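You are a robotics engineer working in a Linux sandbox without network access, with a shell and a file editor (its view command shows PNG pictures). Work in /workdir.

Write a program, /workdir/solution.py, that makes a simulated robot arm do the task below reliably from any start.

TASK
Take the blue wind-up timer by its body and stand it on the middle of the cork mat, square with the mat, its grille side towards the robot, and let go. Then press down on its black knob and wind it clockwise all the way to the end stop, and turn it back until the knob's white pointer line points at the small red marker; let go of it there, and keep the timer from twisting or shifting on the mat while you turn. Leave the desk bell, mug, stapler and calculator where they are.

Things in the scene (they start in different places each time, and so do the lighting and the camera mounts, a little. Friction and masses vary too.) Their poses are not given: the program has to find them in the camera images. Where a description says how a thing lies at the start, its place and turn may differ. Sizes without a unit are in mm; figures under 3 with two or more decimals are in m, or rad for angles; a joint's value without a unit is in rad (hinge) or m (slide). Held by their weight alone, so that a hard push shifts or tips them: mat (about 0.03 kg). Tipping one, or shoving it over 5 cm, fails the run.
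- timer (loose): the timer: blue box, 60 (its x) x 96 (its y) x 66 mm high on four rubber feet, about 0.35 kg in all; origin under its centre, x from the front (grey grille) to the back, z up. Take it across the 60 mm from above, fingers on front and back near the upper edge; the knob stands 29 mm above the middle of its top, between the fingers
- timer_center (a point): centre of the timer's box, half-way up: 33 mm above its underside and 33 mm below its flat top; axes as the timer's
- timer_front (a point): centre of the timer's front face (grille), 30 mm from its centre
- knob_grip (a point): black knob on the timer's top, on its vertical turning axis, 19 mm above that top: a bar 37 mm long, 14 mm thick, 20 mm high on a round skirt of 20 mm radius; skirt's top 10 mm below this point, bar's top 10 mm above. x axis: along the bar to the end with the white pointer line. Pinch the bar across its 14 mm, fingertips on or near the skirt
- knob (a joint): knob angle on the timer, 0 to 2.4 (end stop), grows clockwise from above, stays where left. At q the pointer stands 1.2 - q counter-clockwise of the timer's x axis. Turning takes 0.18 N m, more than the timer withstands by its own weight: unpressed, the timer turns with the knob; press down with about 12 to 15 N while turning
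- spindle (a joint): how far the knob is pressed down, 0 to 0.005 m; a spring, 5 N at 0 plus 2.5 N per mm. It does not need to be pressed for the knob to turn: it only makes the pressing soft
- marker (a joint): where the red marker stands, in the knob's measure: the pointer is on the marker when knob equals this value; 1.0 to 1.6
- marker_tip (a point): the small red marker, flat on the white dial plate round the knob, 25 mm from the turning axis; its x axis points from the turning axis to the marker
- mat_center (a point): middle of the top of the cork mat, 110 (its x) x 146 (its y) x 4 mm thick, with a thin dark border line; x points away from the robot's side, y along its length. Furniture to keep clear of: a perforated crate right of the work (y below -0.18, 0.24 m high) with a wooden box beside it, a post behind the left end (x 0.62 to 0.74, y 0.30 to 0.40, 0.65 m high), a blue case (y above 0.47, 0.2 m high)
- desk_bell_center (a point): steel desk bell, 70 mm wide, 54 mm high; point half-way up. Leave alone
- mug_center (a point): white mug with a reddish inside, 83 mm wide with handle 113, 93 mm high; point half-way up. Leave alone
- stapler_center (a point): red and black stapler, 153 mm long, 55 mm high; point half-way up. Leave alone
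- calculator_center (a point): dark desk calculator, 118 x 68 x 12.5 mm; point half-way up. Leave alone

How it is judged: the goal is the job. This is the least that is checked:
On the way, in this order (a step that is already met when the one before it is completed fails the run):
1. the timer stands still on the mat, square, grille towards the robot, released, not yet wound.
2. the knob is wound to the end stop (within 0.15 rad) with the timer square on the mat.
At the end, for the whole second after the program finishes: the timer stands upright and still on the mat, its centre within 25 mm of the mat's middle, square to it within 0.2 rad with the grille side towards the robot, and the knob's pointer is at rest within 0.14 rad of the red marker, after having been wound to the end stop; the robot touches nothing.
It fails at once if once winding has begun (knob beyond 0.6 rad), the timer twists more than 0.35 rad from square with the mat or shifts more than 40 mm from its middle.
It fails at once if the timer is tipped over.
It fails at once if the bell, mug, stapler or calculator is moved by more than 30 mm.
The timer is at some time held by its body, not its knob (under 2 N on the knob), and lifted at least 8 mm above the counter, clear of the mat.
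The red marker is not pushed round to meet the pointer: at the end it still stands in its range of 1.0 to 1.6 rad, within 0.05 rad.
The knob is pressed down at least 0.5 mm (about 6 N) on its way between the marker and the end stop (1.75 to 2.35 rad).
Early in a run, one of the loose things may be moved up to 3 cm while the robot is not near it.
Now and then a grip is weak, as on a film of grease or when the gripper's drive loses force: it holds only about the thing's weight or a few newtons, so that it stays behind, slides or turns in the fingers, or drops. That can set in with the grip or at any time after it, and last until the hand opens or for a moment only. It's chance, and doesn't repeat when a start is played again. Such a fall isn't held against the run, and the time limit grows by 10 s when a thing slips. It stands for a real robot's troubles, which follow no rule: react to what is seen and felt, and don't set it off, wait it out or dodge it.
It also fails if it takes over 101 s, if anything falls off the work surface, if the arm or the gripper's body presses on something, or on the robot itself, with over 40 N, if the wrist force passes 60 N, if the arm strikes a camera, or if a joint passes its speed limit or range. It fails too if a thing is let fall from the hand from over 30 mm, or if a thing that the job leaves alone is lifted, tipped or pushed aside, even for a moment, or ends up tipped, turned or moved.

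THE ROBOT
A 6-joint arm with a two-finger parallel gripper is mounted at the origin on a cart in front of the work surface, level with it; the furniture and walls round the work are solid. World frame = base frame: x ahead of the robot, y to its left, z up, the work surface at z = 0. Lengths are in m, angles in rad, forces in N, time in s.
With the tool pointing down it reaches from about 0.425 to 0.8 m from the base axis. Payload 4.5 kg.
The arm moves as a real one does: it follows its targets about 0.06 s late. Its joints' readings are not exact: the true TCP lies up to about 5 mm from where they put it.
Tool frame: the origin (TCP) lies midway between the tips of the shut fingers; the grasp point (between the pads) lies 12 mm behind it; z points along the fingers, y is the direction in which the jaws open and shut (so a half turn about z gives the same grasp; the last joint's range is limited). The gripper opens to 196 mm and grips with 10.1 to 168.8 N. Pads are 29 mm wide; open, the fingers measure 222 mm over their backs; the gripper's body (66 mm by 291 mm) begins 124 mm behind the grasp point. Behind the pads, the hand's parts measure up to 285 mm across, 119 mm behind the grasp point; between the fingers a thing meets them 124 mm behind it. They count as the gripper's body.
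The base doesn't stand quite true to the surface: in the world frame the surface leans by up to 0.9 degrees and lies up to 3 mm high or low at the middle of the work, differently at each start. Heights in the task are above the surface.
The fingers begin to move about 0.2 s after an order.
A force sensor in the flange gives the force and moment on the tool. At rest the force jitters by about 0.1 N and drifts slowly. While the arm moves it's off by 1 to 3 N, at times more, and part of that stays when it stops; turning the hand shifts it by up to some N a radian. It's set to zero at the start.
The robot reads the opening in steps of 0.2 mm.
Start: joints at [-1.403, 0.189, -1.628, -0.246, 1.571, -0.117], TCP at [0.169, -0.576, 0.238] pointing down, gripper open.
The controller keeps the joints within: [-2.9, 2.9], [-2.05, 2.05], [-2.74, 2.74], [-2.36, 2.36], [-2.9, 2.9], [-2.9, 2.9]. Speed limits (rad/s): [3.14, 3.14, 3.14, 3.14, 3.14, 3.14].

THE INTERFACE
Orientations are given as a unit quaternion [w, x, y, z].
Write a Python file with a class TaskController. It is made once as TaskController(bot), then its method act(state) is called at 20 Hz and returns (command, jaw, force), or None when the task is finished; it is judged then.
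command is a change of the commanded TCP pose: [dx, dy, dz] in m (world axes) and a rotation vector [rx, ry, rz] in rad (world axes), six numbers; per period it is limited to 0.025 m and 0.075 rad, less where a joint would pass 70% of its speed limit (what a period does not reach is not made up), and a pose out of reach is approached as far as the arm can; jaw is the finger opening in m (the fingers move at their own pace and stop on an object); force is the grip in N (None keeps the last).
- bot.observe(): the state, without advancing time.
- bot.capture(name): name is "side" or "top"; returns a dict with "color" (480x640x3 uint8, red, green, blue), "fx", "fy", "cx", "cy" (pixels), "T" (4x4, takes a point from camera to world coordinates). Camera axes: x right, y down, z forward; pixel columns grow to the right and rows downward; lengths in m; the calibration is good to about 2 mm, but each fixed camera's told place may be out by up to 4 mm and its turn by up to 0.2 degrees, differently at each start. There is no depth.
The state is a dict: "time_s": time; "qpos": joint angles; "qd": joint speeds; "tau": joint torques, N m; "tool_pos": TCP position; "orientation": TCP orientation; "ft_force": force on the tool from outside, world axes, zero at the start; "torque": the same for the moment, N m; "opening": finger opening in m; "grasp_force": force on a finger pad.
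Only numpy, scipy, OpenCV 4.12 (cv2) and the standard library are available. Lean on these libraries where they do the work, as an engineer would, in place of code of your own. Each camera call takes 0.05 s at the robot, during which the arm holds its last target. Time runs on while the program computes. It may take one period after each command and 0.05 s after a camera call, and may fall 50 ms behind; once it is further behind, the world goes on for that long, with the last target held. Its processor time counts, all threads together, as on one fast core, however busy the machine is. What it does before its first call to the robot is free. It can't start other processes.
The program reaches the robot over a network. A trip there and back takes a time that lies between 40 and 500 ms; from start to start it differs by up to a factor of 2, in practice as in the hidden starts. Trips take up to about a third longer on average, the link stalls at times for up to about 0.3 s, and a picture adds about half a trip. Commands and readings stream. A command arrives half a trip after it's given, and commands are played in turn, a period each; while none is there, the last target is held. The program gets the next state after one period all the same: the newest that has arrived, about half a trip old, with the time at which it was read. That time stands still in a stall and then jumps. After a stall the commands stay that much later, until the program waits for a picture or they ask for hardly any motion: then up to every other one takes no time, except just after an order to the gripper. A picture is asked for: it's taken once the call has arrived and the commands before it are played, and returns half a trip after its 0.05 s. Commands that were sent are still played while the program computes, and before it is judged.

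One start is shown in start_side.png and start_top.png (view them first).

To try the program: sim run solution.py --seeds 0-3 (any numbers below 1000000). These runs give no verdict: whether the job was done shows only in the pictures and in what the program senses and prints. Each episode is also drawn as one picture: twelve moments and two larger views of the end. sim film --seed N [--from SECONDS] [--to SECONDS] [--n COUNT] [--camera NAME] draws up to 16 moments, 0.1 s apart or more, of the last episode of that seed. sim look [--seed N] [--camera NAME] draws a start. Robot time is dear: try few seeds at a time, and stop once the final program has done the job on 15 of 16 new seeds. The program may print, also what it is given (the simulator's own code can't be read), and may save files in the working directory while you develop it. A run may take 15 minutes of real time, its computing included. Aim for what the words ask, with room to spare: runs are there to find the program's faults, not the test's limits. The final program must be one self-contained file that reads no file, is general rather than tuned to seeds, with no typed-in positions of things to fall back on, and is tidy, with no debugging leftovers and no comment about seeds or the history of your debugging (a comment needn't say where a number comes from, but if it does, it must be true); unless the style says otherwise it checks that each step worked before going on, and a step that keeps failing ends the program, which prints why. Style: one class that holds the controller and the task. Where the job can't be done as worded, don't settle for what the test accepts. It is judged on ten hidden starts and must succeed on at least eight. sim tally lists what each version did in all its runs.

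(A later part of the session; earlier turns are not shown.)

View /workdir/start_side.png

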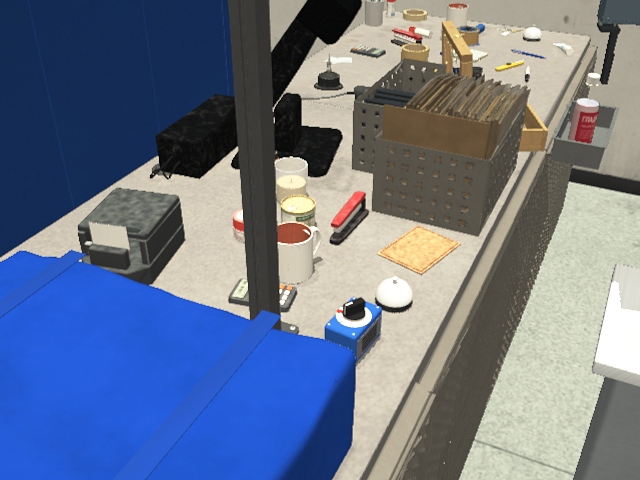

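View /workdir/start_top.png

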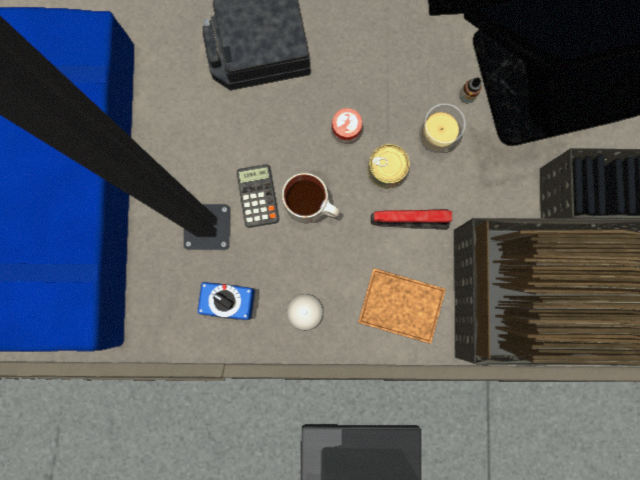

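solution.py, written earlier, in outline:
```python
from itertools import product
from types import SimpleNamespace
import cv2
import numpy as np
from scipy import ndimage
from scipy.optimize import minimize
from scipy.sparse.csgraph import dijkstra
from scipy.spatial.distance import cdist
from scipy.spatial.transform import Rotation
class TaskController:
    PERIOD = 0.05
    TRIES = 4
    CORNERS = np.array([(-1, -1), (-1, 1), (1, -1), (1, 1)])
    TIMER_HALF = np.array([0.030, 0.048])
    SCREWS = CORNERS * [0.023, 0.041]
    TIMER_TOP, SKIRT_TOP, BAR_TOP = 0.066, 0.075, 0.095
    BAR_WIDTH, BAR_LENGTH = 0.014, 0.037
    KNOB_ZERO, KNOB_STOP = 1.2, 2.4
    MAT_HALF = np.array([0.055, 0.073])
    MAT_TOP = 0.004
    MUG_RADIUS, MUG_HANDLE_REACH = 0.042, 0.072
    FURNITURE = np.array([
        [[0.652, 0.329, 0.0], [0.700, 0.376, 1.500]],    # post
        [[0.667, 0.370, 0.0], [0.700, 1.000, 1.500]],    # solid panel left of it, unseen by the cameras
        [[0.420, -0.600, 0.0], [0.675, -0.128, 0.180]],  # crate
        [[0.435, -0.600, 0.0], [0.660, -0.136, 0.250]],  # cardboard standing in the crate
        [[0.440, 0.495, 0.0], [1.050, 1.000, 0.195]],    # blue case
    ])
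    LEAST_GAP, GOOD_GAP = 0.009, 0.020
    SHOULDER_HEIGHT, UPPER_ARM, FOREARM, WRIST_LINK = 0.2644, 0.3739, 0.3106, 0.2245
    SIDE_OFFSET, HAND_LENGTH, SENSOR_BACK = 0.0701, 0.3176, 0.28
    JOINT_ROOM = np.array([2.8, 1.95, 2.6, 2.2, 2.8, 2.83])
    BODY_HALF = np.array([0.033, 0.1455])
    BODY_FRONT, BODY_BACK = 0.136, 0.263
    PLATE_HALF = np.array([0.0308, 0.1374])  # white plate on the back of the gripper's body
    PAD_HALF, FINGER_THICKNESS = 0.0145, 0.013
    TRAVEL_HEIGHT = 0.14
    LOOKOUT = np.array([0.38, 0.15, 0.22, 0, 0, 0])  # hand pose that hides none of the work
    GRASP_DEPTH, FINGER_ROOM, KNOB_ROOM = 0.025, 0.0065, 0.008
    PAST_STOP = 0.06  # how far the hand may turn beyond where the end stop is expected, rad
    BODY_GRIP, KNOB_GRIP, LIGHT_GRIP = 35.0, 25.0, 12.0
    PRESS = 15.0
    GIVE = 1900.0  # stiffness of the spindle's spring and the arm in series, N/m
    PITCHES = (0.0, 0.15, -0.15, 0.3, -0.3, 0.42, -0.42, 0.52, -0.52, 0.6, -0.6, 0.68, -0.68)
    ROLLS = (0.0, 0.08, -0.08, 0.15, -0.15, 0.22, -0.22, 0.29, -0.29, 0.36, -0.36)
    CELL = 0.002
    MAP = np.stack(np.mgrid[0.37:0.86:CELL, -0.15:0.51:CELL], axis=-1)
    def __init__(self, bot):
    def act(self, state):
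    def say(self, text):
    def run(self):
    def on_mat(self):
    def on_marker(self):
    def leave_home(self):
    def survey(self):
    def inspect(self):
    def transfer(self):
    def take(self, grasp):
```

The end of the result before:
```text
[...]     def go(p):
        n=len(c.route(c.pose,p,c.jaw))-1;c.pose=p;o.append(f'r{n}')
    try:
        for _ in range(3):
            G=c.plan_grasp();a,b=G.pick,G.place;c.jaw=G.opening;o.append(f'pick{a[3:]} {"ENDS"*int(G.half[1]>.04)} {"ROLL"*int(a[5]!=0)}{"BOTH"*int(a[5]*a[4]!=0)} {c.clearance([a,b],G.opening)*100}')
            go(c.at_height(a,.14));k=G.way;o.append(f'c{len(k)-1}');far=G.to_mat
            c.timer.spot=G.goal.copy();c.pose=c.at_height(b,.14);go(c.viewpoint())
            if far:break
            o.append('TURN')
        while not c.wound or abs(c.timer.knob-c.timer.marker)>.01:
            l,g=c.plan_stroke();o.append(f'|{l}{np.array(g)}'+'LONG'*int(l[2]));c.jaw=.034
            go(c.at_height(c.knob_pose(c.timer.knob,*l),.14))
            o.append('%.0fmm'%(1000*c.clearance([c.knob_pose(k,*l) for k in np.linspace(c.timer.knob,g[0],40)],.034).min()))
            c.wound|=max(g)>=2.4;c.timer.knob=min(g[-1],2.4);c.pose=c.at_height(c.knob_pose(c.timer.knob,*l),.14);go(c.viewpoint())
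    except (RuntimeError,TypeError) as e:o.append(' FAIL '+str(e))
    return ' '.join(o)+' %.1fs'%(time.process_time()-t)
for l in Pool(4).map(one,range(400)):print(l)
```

```bash
cd /workdir && ls data | head -30; ls data/c_* | wc -l; grep -l "res.pkl" *.py; cat > tm.py <<'E'
import pickle,numpy as np,cv2
from solution import TaskController as C
rows=[]
for s in (31,79,10,6):
    V=pickle.load(open(f'data/c_{s}.pkl','rb'));v=dict(V['top']);v['color']=np.float32(v['color'])
    c=C(None);c.update_mat(v);c.timer=c.find_timer(v);c.map_things(v)
    im=np.dstack([c.sample(v,ch,c.MAP,0.04) for ch in cv2.split(v['color'])]).astype('u1')
    b=im.copy();b[c.gap_to_things<=0]=(0,255,0)
    rows.append(np.vstack([im,b]))
cv2.imwrite('z.png',cv2.resize(np.hstack(rows),None,fx=1.4,fy=1.4)[...,::-1])
E
python3 tm.py
```

View /workdir/z.png

```text
c_0.pkl
c_1.pkl
c_10.pkl
c_12.pkl
c_6.pkl
explore.pkl
res.pkl
run_0.pkl
run_1.pkl
run_100.pkl
run_101.pkl
run_102.pkl
run_103.pkl
run_104.pkl
run_105.pkl
run_106.pkl
run_107.pkl
run_17.pkl
run_200.pkl
run_22.pkl
run_31.pkl
run_57.pkl
run_6.pkl
run_72.pkl
run_9.pkl
side_0.png
side_1.png
side_10.png
side_11.png
side_12.png
5
pt.py
vt.py
Traceback (most recent call last):
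  File "/workdir/tm.py", line 5, in <module>
    V=pickle.load(open(f'data/c_{s}.pkl','rb'));v=dict(V['top']);v['color']=np.float32(v['color'])
                  ~~~~^^^^^^^^^^^^^^^^^^^^^^^^
FileNotFoundError: [Errno 2] No such file or directory: 'data/c_31.pkl'
```

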